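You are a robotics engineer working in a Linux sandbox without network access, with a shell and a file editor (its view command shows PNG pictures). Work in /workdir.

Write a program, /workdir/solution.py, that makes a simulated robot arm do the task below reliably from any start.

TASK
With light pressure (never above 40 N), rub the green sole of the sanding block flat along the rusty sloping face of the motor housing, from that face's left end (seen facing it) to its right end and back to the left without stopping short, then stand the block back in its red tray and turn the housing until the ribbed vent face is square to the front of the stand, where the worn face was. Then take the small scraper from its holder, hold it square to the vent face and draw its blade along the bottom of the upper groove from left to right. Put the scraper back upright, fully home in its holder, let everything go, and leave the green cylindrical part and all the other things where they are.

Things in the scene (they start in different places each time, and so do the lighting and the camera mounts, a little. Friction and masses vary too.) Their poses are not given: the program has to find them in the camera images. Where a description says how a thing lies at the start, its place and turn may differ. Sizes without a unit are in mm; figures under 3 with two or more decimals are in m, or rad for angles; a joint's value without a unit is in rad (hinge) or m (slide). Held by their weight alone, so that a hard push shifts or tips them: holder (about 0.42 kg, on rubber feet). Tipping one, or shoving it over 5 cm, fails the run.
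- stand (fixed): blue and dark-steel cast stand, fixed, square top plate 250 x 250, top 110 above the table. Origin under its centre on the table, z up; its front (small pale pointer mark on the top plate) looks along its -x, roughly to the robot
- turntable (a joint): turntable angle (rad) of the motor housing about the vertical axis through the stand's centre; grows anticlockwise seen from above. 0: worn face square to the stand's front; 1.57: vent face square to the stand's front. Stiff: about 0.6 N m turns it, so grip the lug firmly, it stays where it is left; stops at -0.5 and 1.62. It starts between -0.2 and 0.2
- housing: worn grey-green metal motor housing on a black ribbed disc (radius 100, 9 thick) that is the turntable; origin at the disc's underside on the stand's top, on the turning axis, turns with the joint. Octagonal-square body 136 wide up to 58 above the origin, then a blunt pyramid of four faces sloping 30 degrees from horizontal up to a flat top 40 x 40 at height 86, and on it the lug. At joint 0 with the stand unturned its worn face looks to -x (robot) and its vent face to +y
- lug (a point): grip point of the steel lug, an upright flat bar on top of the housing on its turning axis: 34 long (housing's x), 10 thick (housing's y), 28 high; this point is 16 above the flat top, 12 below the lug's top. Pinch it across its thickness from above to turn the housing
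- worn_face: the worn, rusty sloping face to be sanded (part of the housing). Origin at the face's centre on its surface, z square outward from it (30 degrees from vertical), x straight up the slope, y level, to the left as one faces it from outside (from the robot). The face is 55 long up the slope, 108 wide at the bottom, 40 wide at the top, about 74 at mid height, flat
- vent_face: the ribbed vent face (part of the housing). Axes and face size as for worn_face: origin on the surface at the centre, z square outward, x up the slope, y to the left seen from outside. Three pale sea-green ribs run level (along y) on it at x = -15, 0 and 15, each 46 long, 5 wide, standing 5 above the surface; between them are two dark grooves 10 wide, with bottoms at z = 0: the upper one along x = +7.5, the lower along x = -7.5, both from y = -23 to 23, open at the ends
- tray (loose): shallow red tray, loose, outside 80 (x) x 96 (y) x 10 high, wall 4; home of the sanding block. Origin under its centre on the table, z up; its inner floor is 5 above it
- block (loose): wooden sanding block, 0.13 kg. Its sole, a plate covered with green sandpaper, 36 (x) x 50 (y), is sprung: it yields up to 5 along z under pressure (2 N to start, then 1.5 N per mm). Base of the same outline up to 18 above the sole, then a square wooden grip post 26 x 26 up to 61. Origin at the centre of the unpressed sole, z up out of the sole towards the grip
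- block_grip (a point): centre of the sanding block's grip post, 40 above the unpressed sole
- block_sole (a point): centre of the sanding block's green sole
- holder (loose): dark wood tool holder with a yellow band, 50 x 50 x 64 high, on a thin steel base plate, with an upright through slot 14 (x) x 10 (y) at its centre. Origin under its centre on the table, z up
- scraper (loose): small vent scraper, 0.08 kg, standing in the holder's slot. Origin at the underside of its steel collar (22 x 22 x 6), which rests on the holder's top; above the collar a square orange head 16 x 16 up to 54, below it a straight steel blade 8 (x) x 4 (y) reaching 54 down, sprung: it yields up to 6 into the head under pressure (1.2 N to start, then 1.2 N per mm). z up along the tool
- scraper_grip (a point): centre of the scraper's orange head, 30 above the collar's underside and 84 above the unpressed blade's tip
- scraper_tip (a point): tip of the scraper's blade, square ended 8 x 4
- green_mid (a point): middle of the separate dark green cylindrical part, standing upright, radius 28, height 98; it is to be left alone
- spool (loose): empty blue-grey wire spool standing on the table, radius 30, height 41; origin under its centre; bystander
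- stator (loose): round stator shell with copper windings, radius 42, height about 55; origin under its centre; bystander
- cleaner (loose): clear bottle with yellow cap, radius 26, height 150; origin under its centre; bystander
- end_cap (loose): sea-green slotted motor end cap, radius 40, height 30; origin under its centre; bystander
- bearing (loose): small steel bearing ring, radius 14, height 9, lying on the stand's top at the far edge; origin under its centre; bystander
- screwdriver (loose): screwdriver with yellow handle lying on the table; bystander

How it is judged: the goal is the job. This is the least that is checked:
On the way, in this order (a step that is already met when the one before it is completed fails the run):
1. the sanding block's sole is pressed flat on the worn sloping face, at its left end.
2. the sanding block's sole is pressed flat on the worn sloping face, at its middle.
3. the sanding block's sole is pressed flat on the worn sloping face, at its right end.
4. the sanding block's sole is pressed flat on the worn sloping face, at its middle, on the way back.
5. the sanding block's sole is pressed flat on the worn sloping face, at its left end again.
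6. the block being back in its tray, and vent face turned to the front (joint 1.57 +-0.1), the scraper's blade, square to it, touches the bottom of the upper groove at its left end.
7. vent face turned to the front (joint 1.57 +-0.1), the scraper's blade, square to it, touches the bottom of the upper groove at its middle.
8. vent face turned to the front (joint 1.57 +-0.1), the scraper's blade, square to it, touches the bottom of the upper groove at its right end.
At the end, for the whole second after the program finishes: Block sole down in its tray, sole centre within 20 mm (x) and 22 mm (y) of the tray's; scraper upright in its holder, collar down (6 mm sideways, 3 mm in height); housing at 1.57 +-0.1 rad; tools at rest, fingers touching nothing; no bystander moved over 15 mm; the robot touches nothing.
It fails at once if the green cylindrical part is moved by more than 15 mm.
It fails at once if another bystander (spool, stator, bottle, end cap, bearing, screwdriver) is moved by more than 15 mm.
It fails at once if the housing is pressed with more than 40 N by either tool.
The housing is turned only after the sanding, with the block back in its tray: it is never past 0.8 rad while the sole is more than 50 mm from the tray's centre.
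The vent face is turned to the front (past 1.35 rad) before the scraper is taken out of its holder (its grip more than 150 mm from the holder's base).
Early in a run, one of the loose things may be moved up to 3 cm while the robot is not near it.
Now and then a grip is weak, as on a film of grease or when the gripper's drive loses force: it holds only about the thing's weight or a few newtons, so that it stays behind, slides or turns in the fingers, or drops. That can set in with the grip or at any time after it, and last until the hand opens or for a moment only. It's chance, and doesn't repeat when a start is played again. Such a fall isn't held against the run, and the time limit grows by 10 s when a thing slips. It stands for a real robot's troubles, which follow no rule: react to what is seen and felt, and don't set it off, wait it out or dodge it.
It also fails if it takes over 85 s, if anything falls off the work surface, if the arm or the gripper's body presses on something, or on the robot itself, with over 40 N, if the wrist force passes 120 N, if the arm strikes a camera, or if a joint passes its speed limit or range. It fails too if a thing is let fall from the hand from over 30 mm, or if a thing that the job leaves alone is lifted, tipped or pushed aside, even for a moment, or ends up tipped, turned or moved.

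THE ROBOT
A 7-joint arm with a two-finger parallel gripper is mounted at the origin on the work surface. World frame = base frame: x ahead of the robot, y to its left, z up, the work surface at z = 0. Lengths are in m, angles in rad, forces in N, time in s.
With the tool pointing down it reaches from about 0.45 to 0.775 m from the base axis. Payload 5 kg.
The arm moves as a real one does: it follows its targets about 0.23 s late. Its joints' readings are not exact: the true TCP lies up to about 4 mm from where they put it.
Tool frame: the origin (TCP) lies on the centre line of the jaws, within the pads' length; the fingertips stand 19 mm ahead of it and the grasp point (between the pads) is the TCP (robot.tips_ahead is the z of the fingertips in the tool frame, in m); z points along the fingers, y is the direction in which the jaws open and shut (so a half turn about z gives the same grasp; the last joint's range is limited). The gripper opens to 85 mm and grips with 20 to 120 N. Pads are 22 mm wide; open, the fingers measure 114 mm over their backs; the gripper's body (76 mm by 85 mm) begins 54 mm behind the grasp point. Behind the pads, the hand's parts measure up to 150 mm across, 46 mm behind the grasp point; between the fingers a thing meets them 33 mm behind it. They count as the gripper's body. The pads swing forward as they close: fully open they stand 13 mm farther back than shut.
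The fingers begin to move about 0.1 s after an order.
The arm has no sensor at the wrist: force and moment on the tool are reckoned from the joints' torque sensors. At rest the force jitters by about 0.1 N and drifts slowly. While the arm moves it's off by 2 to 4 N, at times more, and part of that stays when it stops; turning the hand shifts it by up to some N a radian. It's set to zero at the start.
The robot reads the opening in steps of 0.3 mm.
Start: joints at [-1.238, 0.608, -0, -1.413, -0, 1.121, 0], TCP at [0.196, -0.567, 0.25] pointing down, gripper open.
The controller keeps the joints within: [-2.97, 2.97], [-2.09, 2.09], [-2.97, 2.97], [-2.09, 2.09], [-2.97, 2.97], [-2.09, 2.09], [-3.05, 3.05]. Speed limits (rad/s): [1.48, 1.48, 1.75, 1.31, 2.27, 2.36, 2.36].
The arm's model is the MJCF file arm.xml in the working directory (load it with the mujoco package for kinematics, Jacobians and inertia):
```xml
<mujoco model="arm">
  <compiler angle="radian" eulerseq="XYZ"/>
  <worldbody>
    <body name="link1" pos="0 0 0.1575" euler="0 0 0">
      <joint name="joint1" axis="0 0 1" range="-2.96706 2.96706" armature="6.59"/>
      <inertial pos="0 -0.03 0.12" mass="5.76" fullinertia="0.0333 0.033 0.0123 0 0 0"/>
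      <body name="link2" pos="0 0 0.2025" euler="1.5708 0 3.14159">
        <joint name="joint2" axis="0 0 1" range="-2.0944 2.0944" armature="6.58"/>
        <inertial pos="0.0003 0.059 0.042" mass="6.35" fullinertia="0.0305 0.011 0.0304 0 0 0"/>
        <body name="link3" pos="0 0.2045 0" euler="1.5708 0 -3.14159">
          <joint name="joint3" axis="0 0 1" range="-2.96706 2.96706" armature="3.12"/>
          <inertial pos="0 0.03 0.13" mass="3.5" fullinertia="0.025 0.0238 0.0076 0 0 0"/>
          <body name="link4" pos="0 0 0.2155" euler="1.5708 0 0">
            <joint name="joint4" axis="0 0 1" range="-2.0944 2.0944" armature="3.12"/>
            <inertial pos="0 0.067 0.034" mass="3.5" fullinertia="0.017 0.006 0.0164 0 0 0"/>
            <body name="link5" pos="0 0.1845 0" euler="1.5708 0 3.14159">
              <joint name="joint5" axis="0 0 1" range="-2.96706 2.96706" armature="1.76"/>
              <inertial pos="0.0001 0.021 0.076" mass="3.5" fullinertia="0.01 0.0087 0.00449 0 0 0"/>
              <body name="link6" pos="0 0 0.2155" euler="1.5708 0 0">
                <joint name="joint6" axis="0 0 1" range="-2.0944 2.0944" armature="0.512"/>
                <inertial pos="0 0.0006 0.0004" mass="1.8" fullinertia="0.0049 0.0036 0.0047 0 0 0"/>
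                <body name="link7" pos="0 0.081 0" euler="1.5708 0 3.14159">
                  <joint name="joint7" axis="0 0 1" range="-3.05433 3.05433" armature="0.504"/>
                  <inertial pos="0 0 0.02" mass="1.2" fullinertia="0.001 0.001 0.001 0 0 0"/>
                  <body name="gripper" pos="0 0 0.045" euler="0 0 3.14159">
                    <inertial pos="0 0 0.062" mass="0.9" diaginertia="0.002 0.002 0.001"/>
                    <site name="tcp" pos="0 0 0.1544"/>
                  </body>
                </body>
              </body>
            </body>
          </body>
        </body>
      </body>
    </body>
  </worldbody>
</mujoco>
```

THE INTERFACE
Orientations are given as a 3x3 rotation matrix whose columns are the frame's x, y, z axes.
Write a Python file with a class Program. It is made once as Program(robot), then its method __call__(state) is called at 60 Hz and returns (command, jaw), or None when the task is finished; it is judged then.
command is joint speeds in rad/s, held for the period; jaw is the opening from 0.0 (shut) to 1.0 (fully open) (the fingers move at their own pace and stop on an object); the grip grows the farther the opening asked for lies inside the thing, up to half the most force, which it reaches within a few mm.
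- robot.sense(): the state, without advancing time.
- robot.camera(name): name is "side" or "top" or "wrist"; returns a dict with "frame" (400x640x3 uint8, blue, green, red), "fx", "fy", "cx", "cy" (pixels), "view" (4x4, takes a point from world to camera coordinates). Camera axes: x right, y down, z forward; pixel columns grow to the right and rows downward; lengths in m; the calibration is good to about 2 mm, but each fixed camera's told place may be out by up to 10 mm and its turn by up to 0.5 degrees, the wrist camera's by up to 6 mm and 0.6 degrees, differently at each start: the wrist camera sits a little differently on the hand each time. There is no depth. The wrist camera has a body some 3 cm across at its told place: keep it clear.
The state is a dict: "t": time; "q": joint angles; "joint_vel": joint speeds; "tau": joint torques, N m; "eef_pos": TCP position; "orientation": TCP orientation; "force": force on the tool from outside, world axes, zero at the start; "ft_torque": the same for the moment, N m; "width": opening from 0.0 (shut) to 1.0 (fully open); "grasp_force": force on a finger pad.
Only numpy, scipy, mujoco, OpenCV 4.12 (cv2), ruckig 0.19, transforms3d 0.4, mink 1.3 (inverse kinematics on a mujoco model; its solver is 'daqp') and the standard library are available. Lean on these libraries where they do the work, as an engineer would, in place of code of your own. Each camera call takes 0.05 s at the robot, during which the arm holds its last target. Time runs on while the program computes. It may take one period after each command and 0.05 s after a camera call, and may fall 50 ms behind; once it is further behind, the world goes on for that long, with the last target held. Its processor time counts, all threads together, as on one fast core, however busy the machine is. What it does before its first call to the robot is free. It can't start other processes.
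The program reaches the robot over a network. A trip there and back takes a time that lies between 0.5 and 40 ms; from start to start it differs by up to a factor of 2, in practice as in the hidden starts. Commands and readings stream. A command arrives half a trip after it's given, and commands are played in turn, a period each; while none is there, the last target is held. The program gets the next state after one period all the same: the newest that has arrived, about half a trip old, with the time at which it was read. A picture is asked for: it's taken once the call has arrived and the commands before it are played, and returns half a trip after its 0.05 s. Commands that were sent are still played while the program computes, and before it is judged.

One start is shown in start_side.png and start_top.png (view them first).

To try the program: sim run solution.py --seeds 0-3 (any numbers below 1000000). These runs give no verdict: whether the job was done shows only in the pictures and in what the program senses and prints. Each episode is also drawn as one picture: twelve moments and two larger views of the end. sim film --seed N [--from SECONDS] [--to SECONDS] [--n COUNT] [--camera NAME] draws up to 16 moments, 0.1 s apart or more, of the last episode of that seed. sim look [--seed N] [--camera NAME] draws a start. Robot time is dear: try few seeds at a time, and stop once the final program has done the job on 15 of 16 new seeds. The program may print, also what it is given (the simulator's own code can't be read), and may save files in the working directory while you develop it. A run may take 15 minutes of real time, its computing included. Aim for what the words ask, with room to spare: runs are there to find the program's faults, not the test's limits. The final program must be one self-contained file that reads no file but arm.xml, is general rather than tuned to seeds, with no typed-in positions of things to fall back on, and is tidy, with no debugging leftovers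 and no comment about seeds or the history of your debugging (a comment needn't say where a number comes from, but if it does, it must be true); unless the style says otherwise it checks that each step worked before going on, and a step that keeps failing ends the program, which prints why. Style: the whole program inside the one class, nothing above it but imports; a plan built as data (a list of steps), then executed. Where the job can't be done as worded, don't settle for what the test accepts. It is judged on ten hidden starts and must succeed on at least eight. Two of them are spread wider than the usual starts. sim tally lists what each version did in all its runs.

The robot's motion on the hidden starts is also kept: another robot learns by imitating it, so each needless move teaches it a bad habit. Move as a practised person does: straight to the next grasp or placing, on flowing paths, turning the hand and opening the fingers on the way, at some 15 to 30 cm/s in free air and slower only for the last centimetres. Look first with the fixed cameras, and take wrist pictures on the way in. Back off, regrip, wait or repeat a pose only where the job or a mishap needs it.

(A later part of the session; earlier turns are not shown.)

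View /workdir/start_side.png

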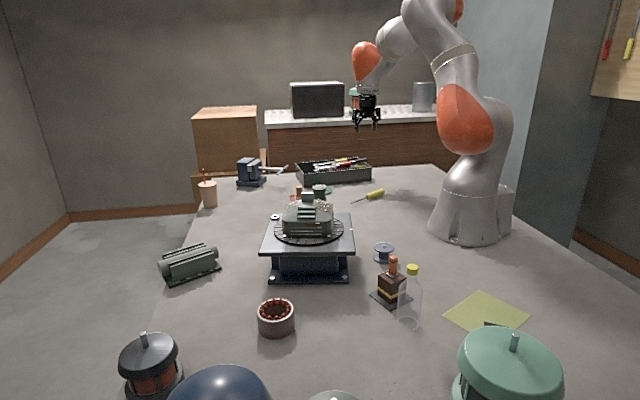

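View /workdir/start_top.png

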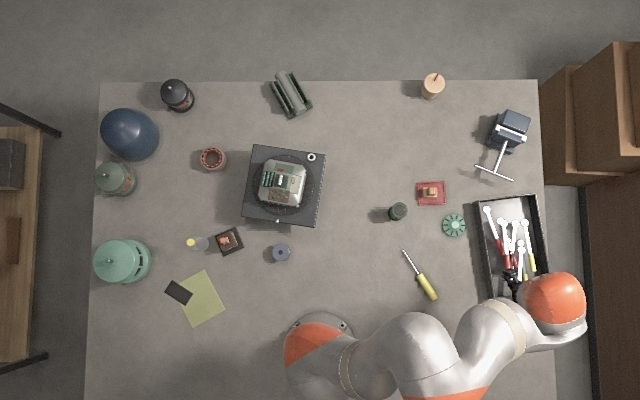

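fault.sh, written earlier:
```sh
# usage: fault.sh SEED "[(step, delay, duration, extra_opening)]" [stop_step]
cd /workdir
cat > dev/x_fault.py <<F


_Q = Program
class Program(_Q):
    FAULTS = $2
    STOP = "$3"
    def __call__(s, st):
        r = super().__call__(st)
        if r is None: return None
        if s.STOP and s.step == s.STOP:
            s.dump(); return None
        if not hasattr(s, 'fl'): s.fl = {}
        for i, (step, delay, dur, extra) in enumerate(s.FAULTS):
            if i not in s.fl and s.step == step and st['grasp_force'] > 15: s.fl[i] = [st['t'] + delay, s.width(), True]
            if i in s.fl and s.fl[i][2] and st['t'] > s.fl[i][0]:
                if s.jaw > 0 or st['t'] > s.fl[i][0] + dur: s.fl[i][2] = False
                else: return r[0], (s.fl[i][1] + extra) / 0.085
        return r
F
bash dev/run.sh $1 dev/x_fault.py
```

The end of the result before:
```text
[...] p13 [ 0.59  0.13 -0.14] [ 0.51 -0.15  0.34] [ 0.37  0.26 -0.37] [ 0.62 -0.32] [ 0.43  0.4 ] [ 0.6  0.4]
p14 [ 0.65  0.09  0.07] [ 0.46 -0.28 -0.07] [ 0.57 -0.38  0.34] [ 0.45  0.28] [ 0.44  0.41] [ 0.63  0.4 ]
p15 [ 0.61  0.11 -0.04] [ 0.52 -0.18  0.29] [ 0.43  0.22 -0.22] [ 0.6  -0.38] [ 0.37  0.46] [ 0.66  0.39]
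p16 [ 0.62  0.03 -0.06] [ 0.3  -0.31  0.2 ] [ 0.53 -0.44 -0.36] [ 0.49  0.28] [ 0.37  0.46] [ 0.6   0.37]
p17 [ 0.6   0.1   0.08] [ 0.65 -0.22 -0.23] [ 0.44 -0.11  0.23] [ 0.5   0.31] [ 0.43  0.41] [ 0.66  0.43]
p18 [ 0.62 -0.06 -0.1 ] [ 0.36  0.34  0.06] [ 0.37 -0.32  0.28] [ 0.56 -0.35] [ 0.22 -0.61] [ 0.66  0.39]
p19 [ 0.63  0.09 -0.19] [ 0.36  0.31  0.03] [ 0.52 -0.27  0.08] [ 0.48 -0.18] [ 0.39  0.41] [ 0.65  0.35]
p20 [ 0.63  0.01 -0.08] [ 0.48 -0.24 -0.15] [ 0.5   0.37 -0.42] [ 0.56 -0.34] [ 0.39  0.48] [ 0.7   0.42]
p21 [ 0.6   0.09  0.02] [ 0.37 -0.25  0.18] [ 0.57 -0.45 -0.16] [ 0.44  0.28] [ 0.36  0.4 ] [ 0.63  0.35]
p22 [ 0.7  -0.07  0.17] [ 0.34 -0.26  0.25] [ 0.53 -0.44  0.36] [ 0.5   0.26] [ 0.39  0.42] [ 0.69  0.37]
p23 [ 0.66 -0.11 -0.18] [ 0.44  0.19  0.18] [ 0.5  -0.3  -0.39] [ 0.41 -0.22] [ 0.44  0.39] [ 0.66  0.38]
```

```bash
cd /workdir && python - <<'E'
import sys; sys.path[:0]=['dev']
from ed import Ed
e=Ed()
e.between('''        pic, places = self.picture("top"), {}''','''        self.at["housing"] = self.at["stand"]''','''        pic, places = self.picture("top"), {}
        # height of the outline, spread of its yaw, reach of the search, and quality of a convincing match
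        outlines = {"stand": (self.STAND_TOP, 0.6, 0.03, 0.7), "tray": (0, 0.8, 0.015, 0.35), "holder": (0, 0.75, 0.015, 0.65)}
        for name in self.LOOKS:
            candidates = self.spots(pic, name, [(xy, 0.14 if other == "stand" else 0.05) for other, xy in places.items()])
            if name in outlines:
                self.at[name] = self.confirm(pic, name, candidates, *outlines[name])
                candidates = [self.at[name][:2, 3]]
            if candidates:
                places[name] = candidates[0]
''')
e.r('''    def see_upright(self''','''    def confirm(self, pic, name, candidates, height, spread, reach, convincing):
        """The pose of a thing at the first of the candidate places where its outline is found."""
        for xy in candidates:
            guesses = [self.frame((*xy, height), (0, 0, yaw)) for yaw in np.linspace(-spread, spread, 21)]
            pose, quality = self.complete(self.fit(pic, name, guesses, reach, (0.02, 0.02, 1e-4, 1e-4, 1e-4, 0.1)))
            if quality > convincing:
                return self.levelled(pose)
        raise self.Mishap(f"the {name} is not to be seen from above")

    def see_upright(self''')
e.r('''    def spot(self, pic, name, taken):
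        """Where (x, y) within the arm's reach the top picture best shows a thing's rings of colour, or None."""''','''    def spots(self, pic, name, taken):
        """Places (x, y) within the arm's reach where the top picture shows a thing's rings of colour, best first."""''')
e.between('''        best = np.unravel_index(np.argmax(score)''','''    @staticmethod
    def tints''','''        found = []
        while len(found) < 4 and score.max() > 0.06:
            found.append(places[np.unravel_index(np.argmax(score), score.shape)])
            score *= np.linalg.norm(places - found[-1], axis=2) > around[1] / 3
        return found

''')
e.save()
E
cat > dev/t15.py <<'E'
import sys,glob; sys.path.insert(0,'.')
from solution import *; import pickle
class R:
    def __init__(s,d): s.d=d
    def camera(s,n): return s.d[n]
class P(Program):
    def confirm(s,pic,name,c,height,spread,reach,conv):
        o=[]
        for xy in c:
            g=[s.frame((*xy, height), (0, 0, yaw)) for yaw in np.linspace(-spread, spread, 21)]
            p,q=s.complete(s.fit(pic,name,g,reach,(0.02, 0.02, 1e-4, 1e-4, 1e-4, 0.1))); o.append(f'{q:.2f}@{np.linalg.norm(xy-c[0]):.2f}')
        print(name,*o,end=' | '); return super().confirm(pic,name,c,height,spread,reach,conv)
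for f in sorted(glob.glob('data/p*.pkl')):
    d=pickle.load(open(f,'rb')); s=P(R(d)); s.state=d['st']; s.complete(s.survey()); print(len(s.posts))
E
OMP_NUM_THREADS=1 python dev/t15.py
cat > dev/mc.py <<'E'
import sys; sys.path.insert(0,'.')
from solution import *
np.set_printoptions(precision=2,suppress=True,linewidth=190,sign=' ')
class P(Program):
    def survey(s):
        yield
    def watch(s,*j): return [True]
    def close(s,th,r):
        s.w=th; yield
    def release(s,w):
        s.w=w; yield
    def open_to(s,w): s.w=w
    def stroke(s,tool,spot):
        for y in tool.ends: yield from s.move(spot(y,0),.05)
    def choose_grasp(s,n):
        g,q=super().choose_grasp(n); s.ch.append((round(np.degrees(np.arcsin(-g[0,2]))),round(s.yaw(q)/1.57))); return g,q
def layout(r,k):
    U=lambda a,b:(a+b)/2+k*(b-a)/2*r.uniform(-1,1)
    while 1:
        st=np.array([U(.52,.70),U(-.12,.13),U(-.22,.22)]); side=lambda:r.choice([-1,1])
        def th():
            a,rad=side()*U(.25,.8),U(.43,.73); return np.array([rad*np.cos(a),rad*np.sin(a),U(-.45,.45)])
        tr,ho,gr=th(),th(),th(); bo=np.array([U(.3,.44),U(.39,.48),0]); sta=np.array([U(.6,.7),U(.33,.43),0])
        c,sn=np.cos(st[2]),np.sin(st[2]); loc=lambda p:np.linalg.norm(np.maximum(np.abs(np.array([[c,sn],[-sn,c]])@(p[:2]-st[:2]))-.125,0))
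        T=[(tr,.06),(ho,.05),(gr,.03),(bo,.035),(sta,.045)]
        if all(loc(p)>q+.005 for p,q in T) and all(np.linalg.norm((T[i][0]-T[j][0])[:2])>T[i][1]+T[j][1]+.015 for i in range(5) for j in range(i)) and all(.4<np.hypot(*p[:2])<.79 for p in (tr,ho)): return st,tr,ho,gr,bo,sta
for seed in range(int(sys.argv[1]),int(sys.argv[2])):
    r=np.random.default_rng(seed); st,tr,ho,gr,bo,sta=layout(r,1.4); s=P(None); s.w=.085; s.ch=[]
    F=lambda p,z:s.frame((*p[:2],z),(0,0,p[2]))
    s.at={'stand':F(st,.11),'tray':F(tr,0),'holder':F(ho,0),'block':F(tr,.045),'scraper':F(ho,.094),'housing':F(st,.11)@s.spun(r.uniform(-.2,.2))}
    s.posts=[(gr[:2],.028,.098),(bo[:2],.026,.15),(sta[:2],.042,.055)]
    s.arm.update(np.array([-1.238,.608,0,-1.413,0,1.121,0])); t=0; gap={}; err=(0,0); verr=0
    while t<80:
        T=s.arm.get_transform_frame_to_world('tcp','site').as_matrix()
        o=s(dict(t=t,q=s.arm.q,eef_pos=T[:3,3],orientation=T[:3,:3],force=np.zeros(3),width=s.w/.085,grasp_force=60))
        if o is None: break
        t+=1/60
        if int(t*60)%3: continue
        e=s.arm.get_transform_frame_to_world('tcp','site').as_matrix(); g=s.pose(s.smoothing@np.array(s.trail)); ee=np.linalg.norm(e[:3,3]-g[:3,3])*1000+100*np.linalg.norm(e[:3,:3]-g[:3,:3])
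        if ee>err[0]: err=(round(ee,1),round(t,1))
        h=500*s.w; pts=np.vstack([s.rect(11,h+14,19),s.rect(13,h+24,-15),s.shapes['hand']]); pts=s.apply(T,pts)
        obs={'green':s.posts[0],'bottle':s.posts[1],'stator':s.posts[2],'body':(st[:2],.075,.172)}
        if s.held!='scraper' and np.linalg.norm(T[:2,3]-ho[:2])>.04: obs['scr']=(ho[:2],.012,.118)
        tp=s.apply(T@s.grip@s.quarter,s.box(18,25,-40,-22) if s.held=='block' else s.box(4,2,-84,-40)) if s.held else np.zeros((0,3))
        for n,(xy,rad,hh) in obs.items():
            p=np.vstack([pts,tp]) if n!='body' else pts
            gap[n]=min(gap.get(n,(9,0)),(np.maximum(np.linalg.norm(p[:,:2]-xy,axis=1)-rad,p[:,2]-hh).min(),round(t,1)))
        p=np.vstack([pts,tp]); gap['plate']=min(gap.get('plate',(9,0)),(np.maximum(np.abs(s.apply(np.linalg.inv(s.at['stand']),p)[:,:2]).max(1)-.125,p[:,2]-.11).min(),round(t,1)))
    w=min(gap,key=gap.get)
    print(seed,'!!' if gap[w][0]<.01 or err[0]>3 else '  ',round(t,1),st,tr,ho,s.ch,'err',*err,w,round(gap[w][0]*1000),gap[w][1],flush=True)
E
nproc; for i in 0 1 2 3; do OMP_NUM_THREADS=1 python dev/mc.py $((i*30)) $((i*30+30)) > /tmp/mc$i.txt 2>&1 & done; wait; cat /tmp/mc?.txt | grep -v '^[0-9]*    '; cat /tmp/mc?.txt | wc -l;  cat /tmp/mc?.txt | grep -o '\[(.*)\]' | sort | uniq -c
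```

```text
stand 0.99@0.00 0.39@0.54 0.39@0.48 0.33@0.19 | tray 0.62@0.00 0.52@0.20 0.49@0.21 0.41@0.23 | holder 0.89@0.00 0.88@0.02 0.90@0.02 0.47@0.04 | 3
stand 0.83@0.00 0.36@0.55 0.29@0.48 0.65@0.07 | tray 0.57@0.00 0.53@0.25 0.56@0.23 0.54@0.24 | holder 0.91@0.00 0.91@0.02 0.91@0.02 0.91@0.02 | 3
stand 0.95@0.00 0.57@0.19 0.96@0.07 0.44@0.14 | tray 0.62@0.00 0.51@0.76 0.55@0.74 0.62@0.73 | holder 0.93@0.00 0.93@0.02 0.93@0.02 0.92@0.02 | 3
stand 0.92@0.00 0.55@0.62 0.51@0.07 0.15@0.59 | tray 0.67@0.00 0.47@0.69 0.50@0.67 0.47@0.70 | holder 0.84@0.00 0.84@0.02 0.85@0.02 0.86@0.02 | 3
stand 0.98@0.00 0.48@0.07 0.37@0.58 0.30@0.19 | tray 0.58@0.00 0.38@0.82 0.45@0.82 0.41@0.80 | holder 0.87@0.00 0.81@0.02 0.74@0.66 0.52@0.67 | 3
stand 0.96@0.00 0.57@0.72 0.40@0.15 0.41@0.65 | tray 0.62@0.00 0.54@0.61 0.61@0.61 0.54@0.58 | holder 0.87@0.00 0.89@0.02 0.87@0.02 0.89@0.02 | 3
stand 1.00@0.00 0.32@0.21 0.41@0.76 0.33@0.18 | tray 0.46@0.00 0.57@0.68 0.66@0.66 0.59@0.69 | holder 0.88@0.00 0.88@0.02 0.88@0.02 0.88@0.02 | 3
stand 0.99@0.00 0.49@0.07 0.58@0.56 0.57@0.07 | tray 0.49@0.00 0.45@0.24 0.60@0.23 0.45@0.50 | holder 0.89@0.00 0.89@0.02 0.89@0.02 0.88@0.02 | 3
stand 0.95@0.00 0.42@0.69 0.32@0.20 0.31@0.58 | tray 0.69@0.00 0.53@0.67 0.57@0.65 0.49@0.16 | holder 0.90@0.00 0.90@0.02 0.90@0.02 0.90@0.02 | 3
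stand 0.95@0.00 0.48@0.19 0.33@0.19 0.48@0.44 | tray 0.64@0.00 0.60@0.29 0.63@0.28 0.66@0.31 | holder 0.89@0.00 0.89@0.02 0.89@0.02 0.89@0.02 | 3
stand 0.88@0.00 0.51@0.65 0.40@0.57 0.46@0.61 | tray 0.64@0.00 0.48@0.75 0.50@0.73 0.47@0.76 | holder 0.80@0.00 0.84@0.02 0.79@0.02 0.84@0.02 | 3
stand 0.93@0.00 0.49@0.75 0.16@0.41 0.23@0.22 | tray 0.64@0.00 0.57@0.52 0.58@0.50 0.45@0.31 | holder 0.89@0.00 0.88@0.02 0.86@0.02 0.47@0.02 | 3
stand 0.96@0.00 0.63@0.63 0.65@0.07 0.36@0.79 | tray 0.61@0.00 0.48@0.67 0.68@0.65 0.65@0.66 | holder 0.77@0.00 0.77@0.02 0.77@0.02 0.28@0.99 | 3
stand 0.99@0.00 0.99@0.07 0.29@0.51 0.56@0.76 | tray 0.67@0.00 0.62@0.56 0.62@0.56 0.55@0.58 | holder 0.90@0.00 0.90@0.02 0.90@0.02 0.90@0.02 | 3
stand 0.80@0.00 0.53@0.72 0.60@0.07 0.17@0.44 | tray 0.58@0.00 0.47@0.72 0.48@0.71 0.60@0.69 | holder 0.88@0.00 0.90@0.02 0.90@0.02 0.35@0.53 | 3
stand 0.97@0.00 0.28@0.19 0.61@0.07 0.49@0.74 | tray 0.60@0.00 0.62@0.59 0.67@0.59 0.60@0.62 | holder 0.85@0.00 0.85@0.02 0.85@0.02 0.85@0.02 | 3
stand 1.00@0.00 0.52@0.66 0.56@0.07 0.37@0.18 | tray 0.60@0.00 0.54@0.75 0.49@0.75 0.49@0.77 | holder 0.82@0.00 0.84@0.02 0.81@0.02 0.84@0.02 | 3
stand 0.96@0.00 0.61@0.07 0.31@0.20 0.40@0.21 | tray 0.46@0.00 0.46@0.66 0.53@0.65 0.48@0.68 | holder 0.90@0.00 0.90@0.02 0.91@0.02 0.90@0.02 | 3
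stand 0.99@0.00 0.55@0.07 0.29@0.22 0.37@0.17 | tray 0.61@0.00 0.56@0.30 0.57@0.33 0.53@0.32 | holder 0.90@0.00 0.89@0.02 0.90@0.02 0.90@0.02 | 2
stand 0.95@0.00 0.59@0.72 0.51@0.14 0.41@0.62 | tray 0.59@0.00 0.54@0.30 0.46@0.31 0.54@0.33 | holder 0.85@0.00 0.85@0.02 0.85@0.02 0.84@0.02 | 3
stand 0.79@0.00 0.42@0.54 0.32@0.07 0.31@0.49 | tray 0.57@0.00 0.51@0.72 0.59@0.69 | holder 0.84@0.00 0.87@0.02 0.85@0.02 0.82@0.02 | 3
stand 0.94@0.00 0.33@0.21 0.56@0.14 0.53@0.07 | tray 0.64@0.00 0.48@0.68 0.59@0.66 0.60@0.65 | holder 0.84@0.00 0.42@0.47 0.84@0.02 0.52@0.33 | 3
stand 0.90@0.00 0.54@0.07 0.39@0.59 0.48@0.18 | tray 0.61@0.00 0.62@0.73 0.62@0.72 0.62@0.75 | holder 0.88@0.00 0.88@0.02 0.88@0.02 0.58@0.04 | 3
stand 0.96@0.00 0.45@0.07 0.55@0.54 0.24@0.18 | tray 0.58@0.00 0.51@0.30 0.62@0.29 0.43@0.32 | holder 0.75@0.00 0.71@0.02 0.72@0.02 0.72@0.02 | 3
4
3 !! 28.9 [ 0.51 -0.09  0.19] [ 0.54  0.12 -0.03] [ 0.66  0.18 -0.49] [(30, -1), (22, -1)] err 11.7 20.8 body 26 15.2
8 !! 30.8 [ 0.58 -0.01  0.13] [ 0.76  0.14  0.28] [ 0.26  0.33 -0.16] [(15, -1), (15, -1)] err 20.6 6.2 plate 10 5.2
13 !! 32.3 [ 0.55  0.05 -0.1 ] [ 0.36 -0.42  0.1 ] [ 0.7  -0.35 -0.58] [(22, 0), (30, 1)] err 4.1 23.4 body 26 6.2
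31 !! 29.2 [ 0.59  0.09 -0.03] [ 0.45 -0.32  0.16] [ 0.59  0.46  0.43] [(15, 0), (15, -1)] err 13.4 21.2 body 25 6.1
33 !! 31.6 [ 0.6  -0.11 -0.06] [ 0.66  0.2  -0.13] [ 0.44  0.36  0.09] [(15, 0), (15, 1)] err 8.0 6.0 body 25 7.8
44 !! 28.9 [ 0.51 -0.08 -0.06] [ 0.7  -0.19 -0.42] [ 0.6   0.26  0.15] [(30, -1), (30, -1)] err 8.1 13.4 plate 9 4.0
53 !! 29.0 [ 0.6  -0.11 -0.19] [ 0.51 -0.33  0.34] [ 0.68  0.15 -0.5 ] [(15, 2), (15, -1)] err 13.8 21.6 body 25 6.3
72 !! 27.4 [ 0.7  -0.17 -0.17] [ 0.39 -0.32  0.09] [ 0.48 -0.09  0.57] [(15, 0), (15, -1)] err 29.2 16.3 body 25 5.3
74 !! 30.9 [ 0.73  0.15  0.27] [ 0.44 -0.46  0.44] [ 0.46  0.16  0.41] [(15, 0), (15, -1)] err 18.9 20.5 body 25 6.8
75 !! 28.9 [ 0.59  0.06  0.21] [ 0.28 -0.36 -0.19] [ 0.76  0.22  0.51] [(15, 0), (22, -1)] err 12.3 21.1 plate 14 28.3
99 !! 30.7 [ 0.55  0.   -0.09] [ 0.64 -0.23 -0.49] [ 0.58  0.53 -0.28] [(22, 0), (22, 1)] err 19.6 4.7 body 26 6.4
111 !! 31.3 [ 0.67 -0.14  0.22] [ 0.63 -0.38 -0.05] [ 0.32  0.36 -0.49] [(15, 1), (15, -1)] err 5.5 4.1 bottle 21 20.4
113 !! 28.1 [ 0.74  0.12  0.3 ] [ 0.39  0.17 -0.24] [ 0.52  0.13  0.37] [(15, -1), (15, -1)] err 22.0 17.9 plate 20 27.4
119 !! 29.5 [ 0.71  0.16  0.02] [ 0.43 -0.29  0.11] [ 0.48  0.14 -0.01] [(15, 0), (15, -1)] err 8.7 19.1 body 25 6.5
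120
      4 [(15, -1), (15, -1)]
     47 [(15, 0), (15, -1)]
     24 [(15, 0), (15, 1)]
      3 [(15, 0), (22, -1)]
      1 [(15, 0), (22, 1)]
      1 [(15, 0), (30, -1)]
      1 [(15, 0), (30, 1)]
      5 [(15, 1), (15, -1)]
      1 [(15, 1), (15, 1)]
     10 [(15, 2), (15, -1)]
      3 [(15, 2), (15, 1)]
      1 [(15, 2), (22, -1)]
      1 [(15, 2), (22, 1)]
      3 [(22, 0), (22, -1)]
      4 [(22, 0), (22, 1)]
      1 [(22, 0), (30, 1)]
      1 [(30, -1), (15, -1)]
      1 [(30, -1), (22, -1)]
      1 [(30, -1), (30, -1)]
      3 [(30, 0), (22, -1)]
      2 [(30, 0), (30, 1)]
      1 [(30, 2), (30, -1)]
      1 [(30, 2), (30, 1)]
```

```bash
cd /workdir && python - <<'E'
import sys; sys.path[:0]=['dev']
from ed import Ed
e=Ed()
e.between('''        """The pose of a thing at the first''','''    def see_upright(self''','''        """The pose of a thing at the first candidate place where its outline is convincing, or else at the best."""
        if not candidates:
            raise self.Mishap(f"the {name} is not to be seen from above")
        fits = []
        for xy in candidates:
            guesses = [self.frame((*xy, height), (0, 0, yaw)) for yaw in np.linspace(-spread, spread, 21)]
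            fits.append(self.complete(self.fit(pic, name, guesses, reach, (0.02, 0.02, 1e-4, 1e-4, 1e-4, 0.1))))
            if fits[-1][1] > convincing:
                break
        return self.levelled(max(fits, key=lambda fit: fit[1])[0])

''')
e.save()
e=Ed('dev/mc.py')
e.r("for seed in range(int(sys.argv[1]),int(sys.argv[2])):","for seed in (range(int(sys.argv[1]),int(sys.argv[2])) if len(sys.argv)==3 else map(int,sys.argv[1:])):")
e.r("err=(round(ee,1),round(t,1))","err=(round(ee,1),round(t,1),s.held,g[:3,3],s.arm.q.copy())")
e.save()
E
OMP_NUM_THREADS=1 python dev/mc.py 3 8 31 33 44 53 72 74 75 99 113 119 | cut -c1-260
```

```text
3 !! 28.9 [ 0.51 -0.09  0.19] [ 0.54  0.12 -0.03] [ 0.66  0.18 -0.49] [(30, -1), (22, -1)] err 11.7 20.8 scraper [ 0.61  0.1   0.28] [ 0.27  0.8  -0.   -1.05 -0.22  1.51 -0.6 ] body 26 15.2
8 !! 30.8 [ 0.58 -0.01  0.13] [ 0.76  0.14  0.28] [ 0.26  0.33 -0.16] [(15, -1), (15, -1)] err 20.6 6.2 block [ 0.65  0.07  0.27] [ 0.17  0.69 -0.   -1.23 -0.16  1.15 -0.96] plate 10 5.2
31 !! 29.2 [ 0.59  0.09 -0.03] [ 0.45 -0.32  0.16] [ 0.59  0.46  0.43] [(15, 0), (15, -1)] err 13.4 21.2 scraper [ 0.58  0.37  0.27] [ 0.65  0.84 -0.   -0.98 -0.24  1.36 -0.8 ] body 25 6.1
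33 !! 31.6 [ 0.6  -0.11 -0.06] [ 0.66  0.2  -0.13] [ 0.44  0.36  0.09] [(15, 0), (15, 1)] err 8.0 6.0 block [ 0.63  0.12  0.23] [ 0.18  0.83 -0.   -1.08  0.03  1.37  0.31] body 25 7.8
44 !! 28.9 [ 0.51 -0.08 -0.06] [ 0.7  -0.19 -0.42] [ 0.6   0.26  0.15] [(30, -1), (30, -1)] err 8.1 13.4 None [ 0.65 -0.15  0.22] [-0.09  0.88 -0.   -1.05 -0.34  1.36 -0.75] plate 9 4.0
53 !! 29.0 [ 0.6  -0.11 -0.19] [ 0.51 -0.33  0.34] [ 0.68  0.15 -0.5 ] [(15, 2), (15, -1)] err 13.8 21.6 scraper [ 0.64  0.07  0.28] [ 0.18  0.74 -0.   -1.11 -0.17  1.36 -0.47] body 25 6.3
72 !! 27.4 [ 0.7  -0.17 -0.17] [ 0.39 -0.32  0.09] [ 0.48 -0.09  0.57] [(15, 0), (15, -1)] err 29.2 16.3 None [ 0.55 -0.11  0.24] [-0.13  0.55 -0.   -1.54 -0.16  1.01 -1.95] body 25 5.3
74 !! 30.9 [ 0.73  0.15  0.27] [ 0.44 -0.46  0.44] [ 0.46  0.16  0.41] [(15, 0), (15, -1)] err 18.9 20.5 None [ 0.61  0.16  0.25] [ 0.3   0.73 -0.   -1.2  -0.12  1.24 -1.55] body 25 6.8
75 !! 28.9 [ 0.59  0.06  0.21] [ 0.28 -0.36 -0.19] [ 0.76  0.22  0.51] [(15, 0), (22, -1)] err 12.3 21.1 scraper [ 0.69  0.17  0.29] [ 0.36  0.84 -0.   -0.93 -0.3   1.33 -1.22] plate 14 28.3
99 !! 30.7 [ 0.55  0.   -0.09] [ 0.64 -0.23 -0.49] [ 0.58  0.53 -0.28] [(22, 0), (22, 1)] err 19.6 4.7 block [ 0.59 -0.11  0.26] [-0.23  0.79  0.   -1.1   0.07  1.49  0.06] body 26 6.4
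113 !! 28.1 [ 0.74  0.12  0.3 ] [ 0.39  0.17 -0.24] [ 0.52  0.13  0.37] [(15, -1), (15, -1)] err 22.0 17.9 None [ 0.61  0.13  0.24] [ 0.28  0.72 -0.   -1.24 -0.16  1.22 -1.57] plate 20 27.4
119 !! 29.5 [ 0.71  0.16  0.02] [ 0.43 -0.29  0.11] [ 0.48  0.14 -0.01] [(15, 0), (15, -1)] err 8.7 19.1 None [ 0.64  0.16  0.26] [ 0.28  0.77 -0.   -1.12 -0.08  1.29 -1.28] body 25 6.5
```

```bash
cd /workdir && python - <<'E'
import sys; sys.path[:0]=['dev']
from ed import Ed
e=Ed()
e.between('''        legs = np.diff(path, axis=0)''','''        for now in np.arange''','''        legs = np.diff(path, axis=0)
        bends = np.diff([2 * np.arccos(min(self.span(self.pose(point)) / 0.82, 1)) for point in path])
        durations = (np.linalg.norm(legs[:, :3], axis=1) / self.CRUISE, np.linalg.norm(legs[:, 3:], axis=1) / self.SPIN,
                     np.abs(bends) / (0.75 * self.JOINT_SPEEDS[3]))
        times = np.r_[0, np.cumsum(np.max(durations, axis=0) + 1e-9)]
''')
e.between('''        wrist = hand[:3, 3] - 0.2804 * hand[:3, 2]
        span =''','''    # ------------------------------------------------------------------ motion''','''        twist = abs(self.steering(hand)[5] - np.arctan2(*self.wrist(hand)[1::-1]))
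        return (np.interp(self.span(hand), (0.3, 0.42, 0.44, 0.785, 0.81, 0.9), (150, 30, 0, 0, 30, 150))
                + np.interp(twist, (2.75, 3.0), (0, 40)))

    def span(self, hand):
        """Distance from the shoulder to the wrist; 0.82 with the arm stretched."""
        return np.linalg.norm(self.wrist(hand) - (0, 0, 0.36))

    @staticmethod
    def wrist(hand):
        return hand[:3, 3] - 0.2804 * hand[:3, 2]

''')
e.r('''            wrist = pose[:3, 3] - 0.2804 * pose[:3, 2]
            yaw_near = np.arctan2(wrist[1], wrist[0])
''','''            yaw_near = np.arctan2(*self.wrist(pose)[1::-1])
''')
e.save()
E
OMP_NUM_THREADS=1 python dev/mc.py 3 8 31 33 44 53 72 74 75 99 113 119 | cut -c1-260
cat > dev/x_q.py <<'E'


_Q = Program
class Program(_Q):
    def choose_grasp(s, name):
        g, q = super().choose_grasp(name)
        right = s.at['tray'][1, 3] < 0
        if name == 'block':
            s.tools[name].quarters = {2: 0} if right else {1: 0, 3: 0}
            g, q = super().choose_grasp(name)
        if right or name == 'scraper': g = s.frame(rotvec=(0, np.radians(30), 0)) @ s.frame((0, 0, 0.003), (np.pi, 0, 0))
        print('   grasp', name, round(np.degrees(np.arcsin(-g[0,2]))), round(s.yaw(q)/1.57), round(s.awkwardness(s.at[name]@np.linalg.inv(g@q),name),1))
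        return g, q
E
bash dev/run.sh 7,10 dev/x_q.py
```

```text
3    29.1 [ 0.51 -0.09  0.19] [ 0.54  0.12 -0.03] [ 0.66  0.18 -0.49] [(30, -1), (22, -1)] err 1.3 20.8 scraper [ 0.63  0.14  0.27] [ 0.31  0.88 -0.   -0.94 -0.24  1.56 -0.64] body 26 15.2
8 !! 31.2 [ 0.58 -0.01  0.13] [ 0.76  0.14  0.28] [ 0.26  0.33 -0.16] [(15, -1), (15, -1)] err 0.9 5.9 block [ 0.74  0.12  0.23] [ 0.25  0.97 -0.   -0.84 -0.25  1.3  -1.39] plate 10 5.2
31    29.3 [ 0.59  0.09 -0.03] [ 0.45 -0.32  0.16] [ 0.59  0.46  0.43] [(15, 0), (15, -1)] err 1.3 21.1 scraper [ 0.59  0.42  0.26] [ 0.71  0.94 -0.   -0.83 -0.25  1.43 -1.03] body 25 6.1
33    31.7 [ 0.6  -0.11 -0.06] [ 0.66  0.2  -0.13] [ 0.44  0.36  0.09] [(15, 0), (15, 1)] err 1.1 6.0 block [ 0.64  0.15  0.22] [ 0.2   0.89 -0.   -1.    0.06  1.42  0.33] body 25 7.9
44 !! 29.1 [ 0.51 -0.08 -0.06] [ 0.7  -0.19 -0.42] [ 0.6   0.26  0.15] [(30, -1), (30, -1)] err 0.9 4.7 block [ 0.67 -0.17  0.23] [-0.08  0.95  0.   -0.91 -0.43  1.45 -0.98] plate 9 4.0
53    29.1 [ 0.6  -0.11 -0.19] [ 0.51 -0.33  0.34] [ 0.68  0.15 -0.5 ] [(15, 2), (15, -1)] err 1.4 21.5 scraper [ 0.66  0.11  0.27] [ 0.24  0.85 -0.   -0.96 -0.18  1.45 -0.62] body 25 6.3
72    27.6 [ 0.7  -0.17 -0.17] [ 0.39 -0.32  0.09] [ 0.48 -0.09  0.57] [(15, 0), (15, -1)] err 1.0 16.0 None [ 0.66 -0.15  0.26] [-0.22  0.77  0.   -1.1  -0.03  1.24 -1.72] body 25 5.3
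74    31.0 [ 0.73  0.15  0.27] [ 0.44 -0.46  0.44] [ 0.46  0.16  0.41] [(15, 0), (15, -1)] err 0.8 20.3 None [ 0.69  0.15  0.26] [ 0.23  0.86 -0.   -0.94 -0.04  1.34 -1.62] body 25 6.8
75    29.2 [ 0.59  0.06  0.21] [ 0.28 -0.36 -0.19] [ 0.76  0.22  0.51] [(15, 0), (22, -1)] err 1.2 21.1 scraper [ 0.73  0.2   0.27] [ 0.39  0.95 -0.   -0.79 -0.35  1.35 -1.43] plate 14 28.6
99    31.2 [ 0.55  0.   -0.09] [ 0.64 -0.23 -0.49] [ 0.58  0.53 -0.28] [(22, 0), (22, 1)] err 1.7 9.9 block [ 0.51 -0.01  0.29] [-0.04  0.36 -0.   -1.7   0.05  1.05  0.03] body 26 6.6
113    28.4 [ 0.74  0.12  0.3 ] [ 0.39  0.17 -0.24] [ 0.52  0.13  0.37] [(15, -1), (15, -1)] err 0.9 17.8 None [ 0.7   0.12  0.26] [ 0.19  0.86 -0.   -0.94 -0.05  1.33 -1.68] plate 20 27.6
119    29.6 [ 0.71  0.16  0.02] [ 0.43 -0.29  0.11] [ 0.48  0.14 -0.01] [(15, 0), (15, -1)] err 1.0 19.1 None [ 0.67  0.16  0.26] [ 0.25  0.81 -0.   -1.04 -0.05  1.31 -1.32] body 25 6.5
seed 7: ran (40.32 s, 0.14 s of it while the program computed)
  peaks (forces smoothed over 0.04 s; joint_speed as a share of its limit): {'wrist_N': 12.09, 'joint_speed': 0.51}
  printed:
       grasp block 15 -1 0.0
       block trim,F -0.4 [3.6 5.4 7.7] hz 108.6
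       grasp scraper 30 1 0.0
       scraper trim,F 1.8 [3.2 4.2 5.2] hz 109.9
    minq {'block': 0.69, 'holder': 0.8, 'housing': 0.71, 'scraper': 0.48, 'tray': 0.84} turn 1.566
    grips 0.6 0.71 0.74 0.73 0.63 0.64 0.76 0.67 0.71 0.68 0.79 pads 0.97
    tag 571_-55 0.0:survey 0.0:take block 5.8:rub block 13.7:stow block 17.5:turn 23.0:take scraper 27.8:rub scraper 33.8:stow scraper 38.6:finish
seed 10: ran (41.41 s, 0.15 s of it while the program computed)
  peaks (forces smoothed over 0.04 s; joint_speed as a share of its limit): {'wrist_N': 23.08, 'joint_speed': 0.52}
  printed:
       grasp block 30 2 0.0
       block trim,F -0.7 [4.  5.5 7.8] hz 110.4
       grasp scraper 30 -1 0.0
    26.4 s, rub scraper: the scraper is no longer in the hand
       grasp scraper 30 -1 0.0
       scraper trim,F 1.1 [2.2 4.  5.1] hz 109.4
    minq {'block': 0.76, 'holder': 0.75, 'housing': 0.68, 'scraper': 0.64, 'tray': 0.8} turn 1.567
    grips 0.67 0.69 0.67 0.66 0.74 0.66 0.76 0.71 0.71 0.8 0.76 pads 0.99
    tag 652_-4 0.0:survey 0.0:take block 3.9:rub block 12.4:stow block 16.6:turn 22.6:take scraper 26.3:rub scraper 26.4:restore scraper 26.4:find scraper 26.8:take scraper 29.4:rub scraper 35.0:stow scraper 39.7:finish
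seed 7 drawn, picture: /workdir/pics/film_48_7.png
seed 10 drawn, picture: /workdir/pics/film_48_10.png
2 run
```

```bash
cd /workdir && sed -i 's/if abs(depth - tool.squeeze) > 0.0035:/if not -0.0035 < depth - tool.squeeze < 0.0055:/' solution.py && OMP_NUM_THREADS=1 python dev/show.py 652_-4 22 40
```

View /workdir/pics/b.png

View /workdir/pics/film_48_10.png

```text
 22.4 +0.18 turn          housing  q=0.82 [650.3  -8.3 110.8] 1.493 
 23.8 +0.15 take scraper  holder   q=0.75 [447.2 213.5   1.1] 0.028 
 23.8 +0.20 take scraper  scraper  q=0.68 [447.2 214.   95.1] -0.054 
 24.1 +0.11 take scraper  holder   q=0.80 [448.2 211.3   0.7] 0.028 
 24.1 +0.16 take scraper  scraper  q=0.83 [447.2 213.2  95.1] 0.051 
 26.8 +0.00 find scraper  holder   q=0.79 [448.  212.9   0.7] 0.028 
 26.8 +0.00 find scraper  scraper  q=0.64 [446.8 212.9  94.7] 0.058 
 26.9 +0.17 take scraper  holder   q=0.81 [448.3 211.3   0.3] 0.024 
 26.9 +0.22 take scraper  scraper  q=0.66 [446.8 212.5  94.2] 0.052 
 27.1 +0.12 take scraper  holder   q=0.81 [448.1 213.    0.9] 0.023 
 27.1 +0.18 take scraper  scraper  q=0.70 [446.9 212.5  94.2] 0.072 
 29.8 +0.09 rub scraper   scraper  q=1.00 [447.1 212.6 167.5] 0.072 [0.66, 0.0, 0.0, 1.6, 2.6, 30.0]
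 30.8 +0.09 rub scraper   scraper  q=1.00 [504.7 124.8 281.2] -0.782 [0.76, 0.0, 0.0, 1.6, 2.6, 30.0]
 30.8 +0.23 rub scraper   housing  q=0.71 [649.4  -9.8 111.1] 1.483 
 31.3 +0.10 rub scraper   scraper  q=1.00 [532.1  59.7 301. ] -1.361 [0.71, 0.0, 0.0, 1.6, 2.6, 30.0]
 31.3 +0.15 rub scraper   housing  q=0.68 [650.1 -10.4 109.4] 1.488 
 34.6 +0.09 rub scraper   scraper  q=1.00 [569.7 -27.8 256.4] -1.653 [0.71, 0.0, 0.0, 1.6, 2.6, 30.0]
 35.8 +0.10 stow scraper  scraper  q=1.00 [509.   99.  281.6] -2.383 [0.8, 0.0, 0.0, 1.6, 2.6, 30.0]
 35.8 +0.18 stow scraper  holder   q=0.90 [447.7 213.7   0.2] 0.042 
 36.6 +0.09 stow scraper  scraper  q=1.00 [448.8 213.  230.8] -3.089 [0.76, 0.0, 0.0, 1.6, 2.6, 30.0]
 36.6 +0.12 stow scraper  holder   q=0.87 [445.7 213.8   0.3] 0.025 
 39.4 +0.12 stow scraper  holder   q=0.92 [446.3 213.1   0.4] 0.029 
 39.4 +0.15 stow scraper  scraper  q=0.71 [445.6 211.6  94.3] -3.076
```

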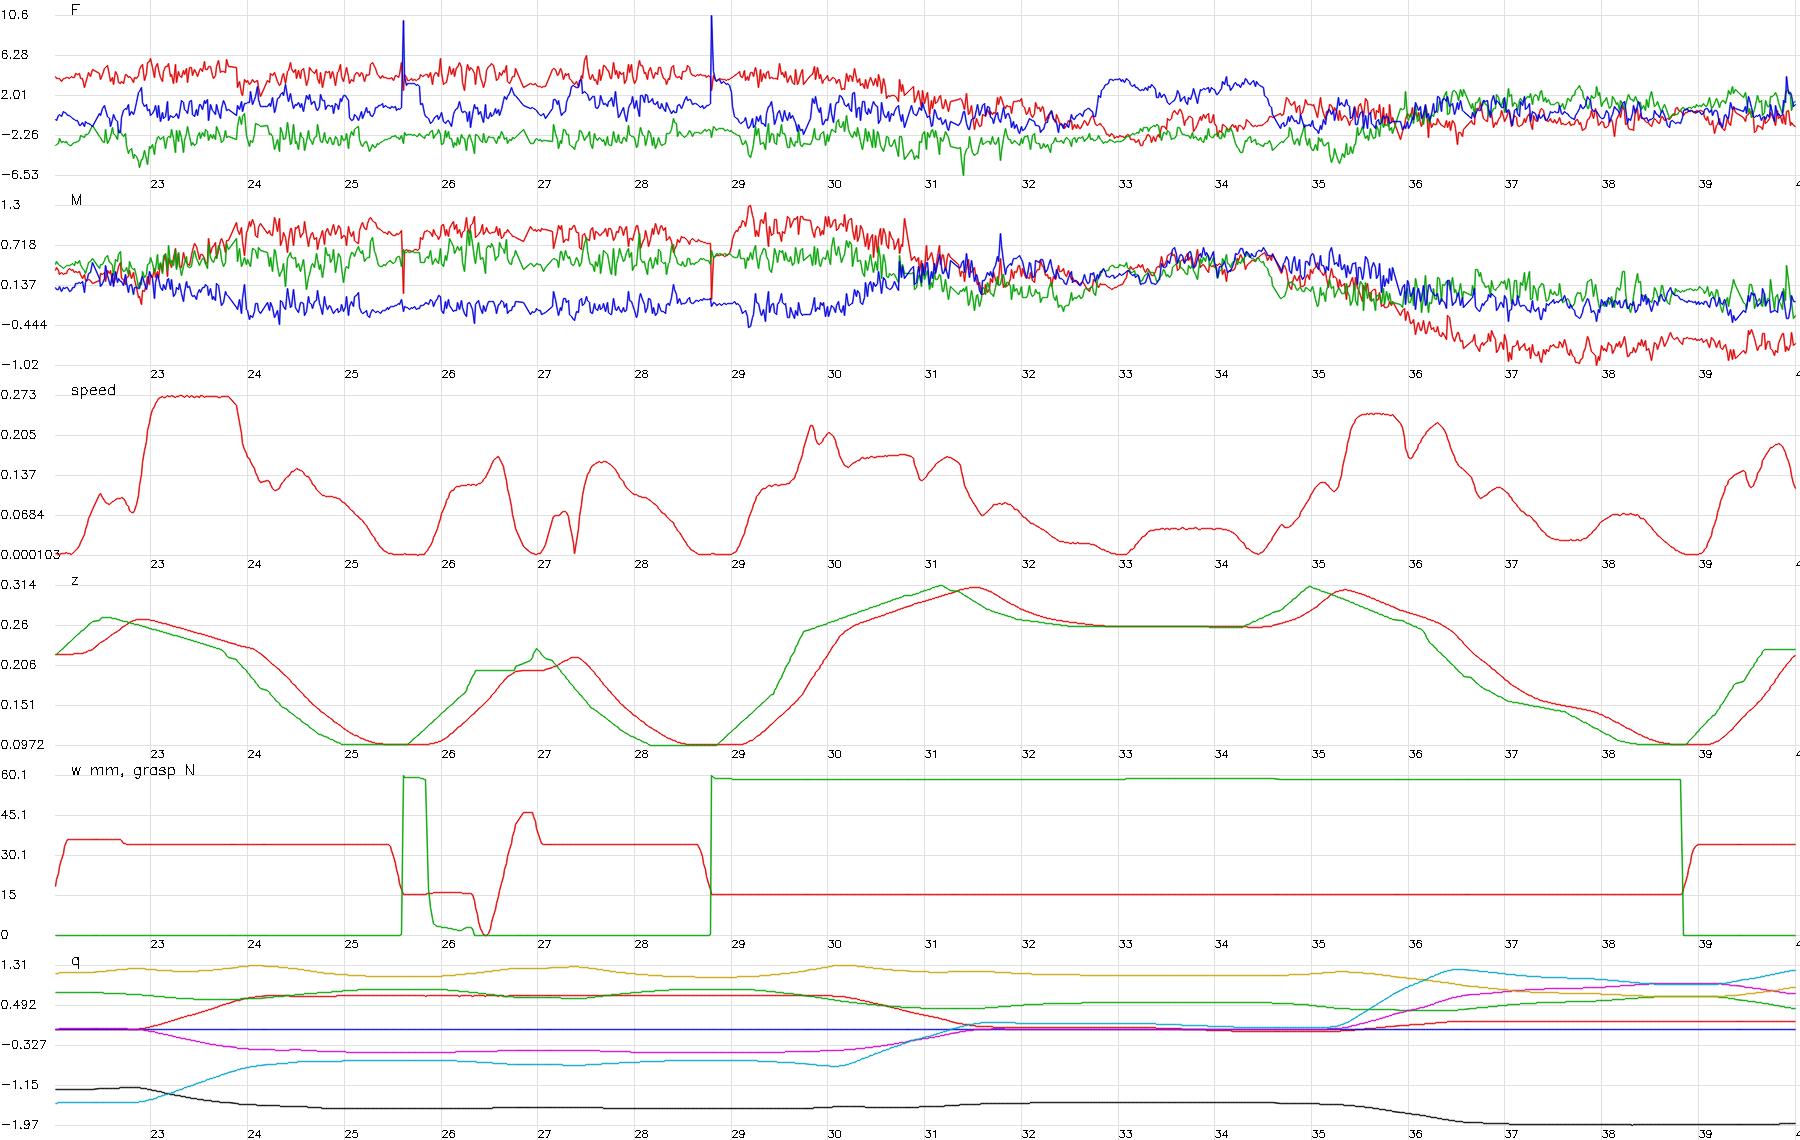

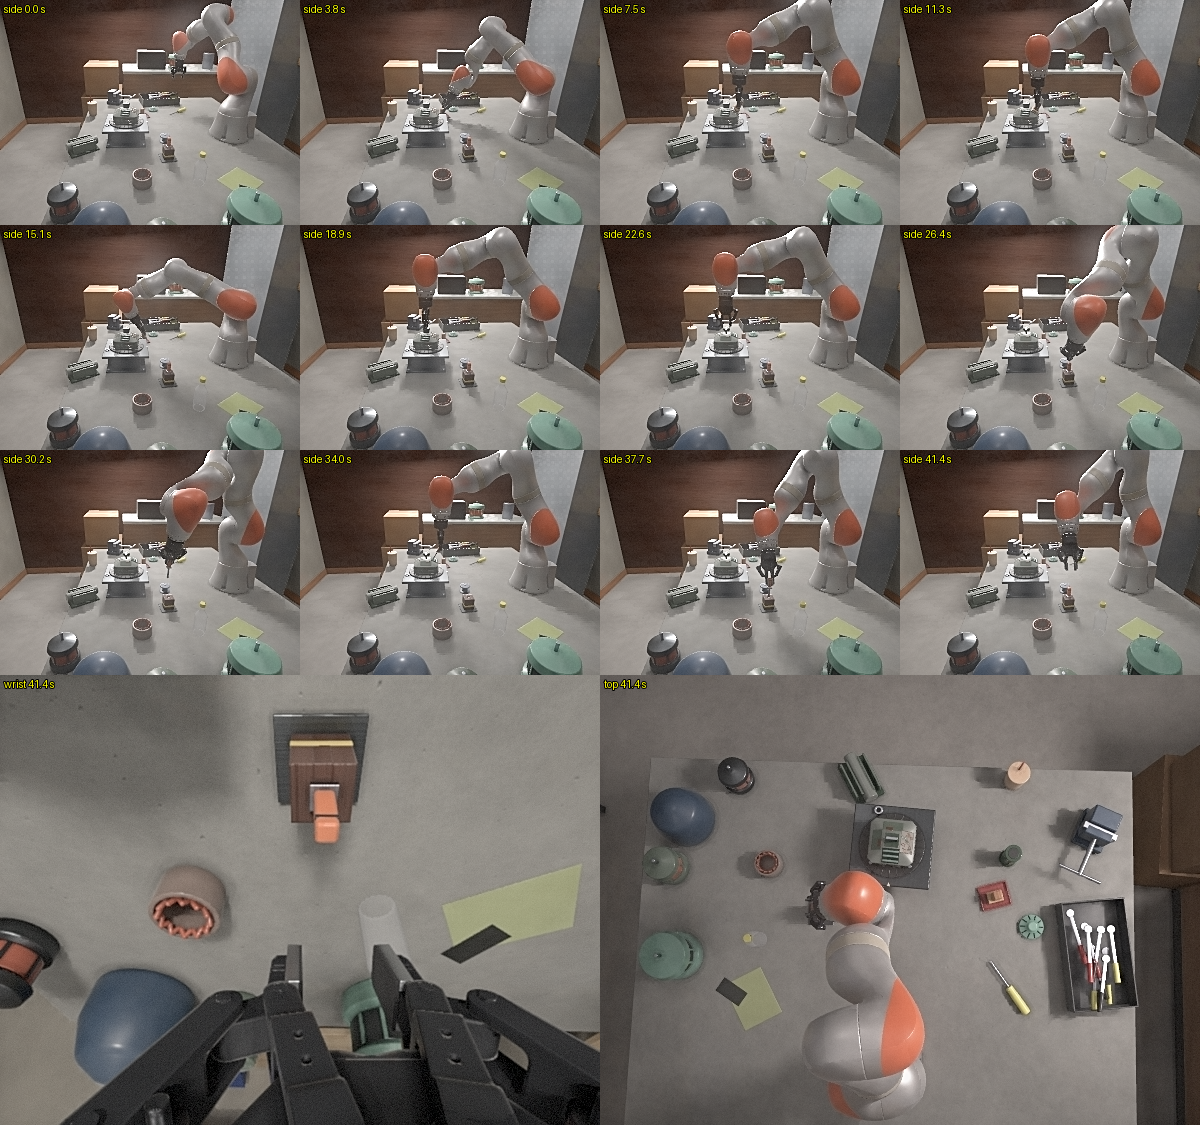

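```bash
cd /workdir && python - <<'E'
import sys; sys.path[:0]=['dev']
from ed import Ed
e=Ed()
e.r('''            if self.state["grasp_force"] < self.FIRM:
                self.alarm = "the grip has gone weak"
''','')
e.r('''                raise self.Mishap(f"the {name} is no longer in the hand")
''','''                raise self.Mishap(f"the {name} is no longer in the hand")
            if self.state["grasp_force"] < self.FIRM and not self.slipped:
                self.slipped = True
                raise self.Mishap("the grip has gone weak")
''')
e.r('''        if not self.held:
            if (yield from self.find(name)):''','''        if self.held and np.linalg.norm(self.steering(self.hand()) - self.grasped_at) < 0.04:
            self.halt()
            self.held = None
            yield from self.descend([(self.pose(self.grasped_at), 0.03)], 6)
            yield from self.release(self.tools[name].thickness + 0.018)
        if not self.held:
            if (yield from self.find(name)):''')
e.r('''        """Get a tool back into its home, from the hand or from wherever it fell."""''','''        """Get a tool back into its home: one barely lifted is set down again, a fallen one is picked up first."""''')
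e.r("self.held, self.quarter, self.slipped = name, quarter, False","self.held, self.quarter, self.slipped, self.grasped_at = name, quarter, False, self.lead")
e.r('''        self.last_had = None            # where the hand last had a tool
''','''        self.grasped_at = None          # steering with which that tool was grasped
        self.last_had = None            # where the hand last had a tool
''')
e.r("max(tool.seat + 0.1 - self.lead[2], 0)","max(tool.seat + 0.13 - self.lead[2], 0)")
e.r('''        self.open_to(tool.thickness + 0.03)
        if np''','''        self.open_to(tool.thickness + 0.018)
        if np''')
# debugging hooks out
e.r('''        self.DBG = (round(1000 * (depth - tool.squeeze), 1), np.percentile(felt, (0, 50, 100)).round(1))
''','')
e.r('''        score, near = yield from best_near(self.grip, (4, 2, 1), (0.0005, 0.0006, 0.01))
        self.DBG = score, 0, near, self.grip, 0
''','''        score, _ = yield from best_near(self.grip, (4, 2, 1), (0.0005, 0.0006, 0.01))
''')
e.r('''            self.DBG = score, better, near, grip, 0
''','')
e.save()
E
cat > dev/run.sh <<'E'
cd /workdir; python - <<'P'
t=open('solution.py').read()
a='        if np.percentile(felt, 5) < 1.5:'; assert a in t
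t=t.replace(a,'        self.DBG = (round(1000 * (depth - tool.squeeze), 1), np.percentile(felt, (0, 50, 100)).round(1))\n'+a)
a='        if score < 0.55:\n'; assert a in t
t=t.replace(a,'        self.DBG = score, 0\n'+a)
a='            if better > score + 0.16:\n'; assert a in t
t=t.replace(a,'            self.DBG = score, better\n'+a)
open('dev/logged.py','w').write(t)
P
cat dev/tail.py $2 >> dev/logged.py; sim run dev/logged.py --seeds $1
E
grep -n DBG solution.py; bash dev/fault.sh 19 "[('rub block',0.12,3.0,0.0008),('take scraper',0.35,3.0,0.0008),('stow scraper',1.0,0.05,0.0025)]"
```

```text
seed 19: ran (72.38 s, 0.18 s of it while the program computed)
  peaks (forces smoothed over 0.04 s; joint_speed as a share of its limit): {'wrist_N': 70.52, 'joint_speed': 0.74}
  printed:
    6.4 s, rub block: the grip has gone weak
    15.4 s, rub block: the grip has gone weak
    28.1 s, rub block: the grip has gone weak
       block trim,F -0.6 [4.4 5.4 7.7] hz 111.6
    55.3 s, take scraper: the grip has gone weak
       scraper trim,F 0.6 [3.1 3.9 5.1] hz 110.8
    65.9 s, stow scraper: the grip has gone weak
    minq {'block': 0.61, 'holder': 0.57, 'housing': 0.6, 'scraper': 0.62, 'tray': 0.48} turn 1.561
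    grips 0.69 0.73 0.7 0.73 0.73 0.72 0.68 0.76 0.73 0.74 0.69 0.64 0.74 0.74 0.79 0.71 0.73 0.66 0.61 pads 0.94
    tag 626_87 0.0:survey 0.0:take block 6.2:rub block 6.4:restore block 6.7:find block 7.5:take block 9.7:rub block 15.4:restore block 15.4:stow block 20.4:take block 22.5:rub block 28.1:restore block 28.1:stow block 32.9:take block 35.0:rub block 42.4:stow block 46.0:turn 51.8:take scraper 55.3:restore scraper 55.5:find scraper 56.5:take scraper 59.0:rub scraper 64.8:stow scraper 65.9:restore scraper 65.9:stow scraper 70.6:finish
seed 19 drawn, picture: /workdir/pics/film_49_19.png
1 run
```

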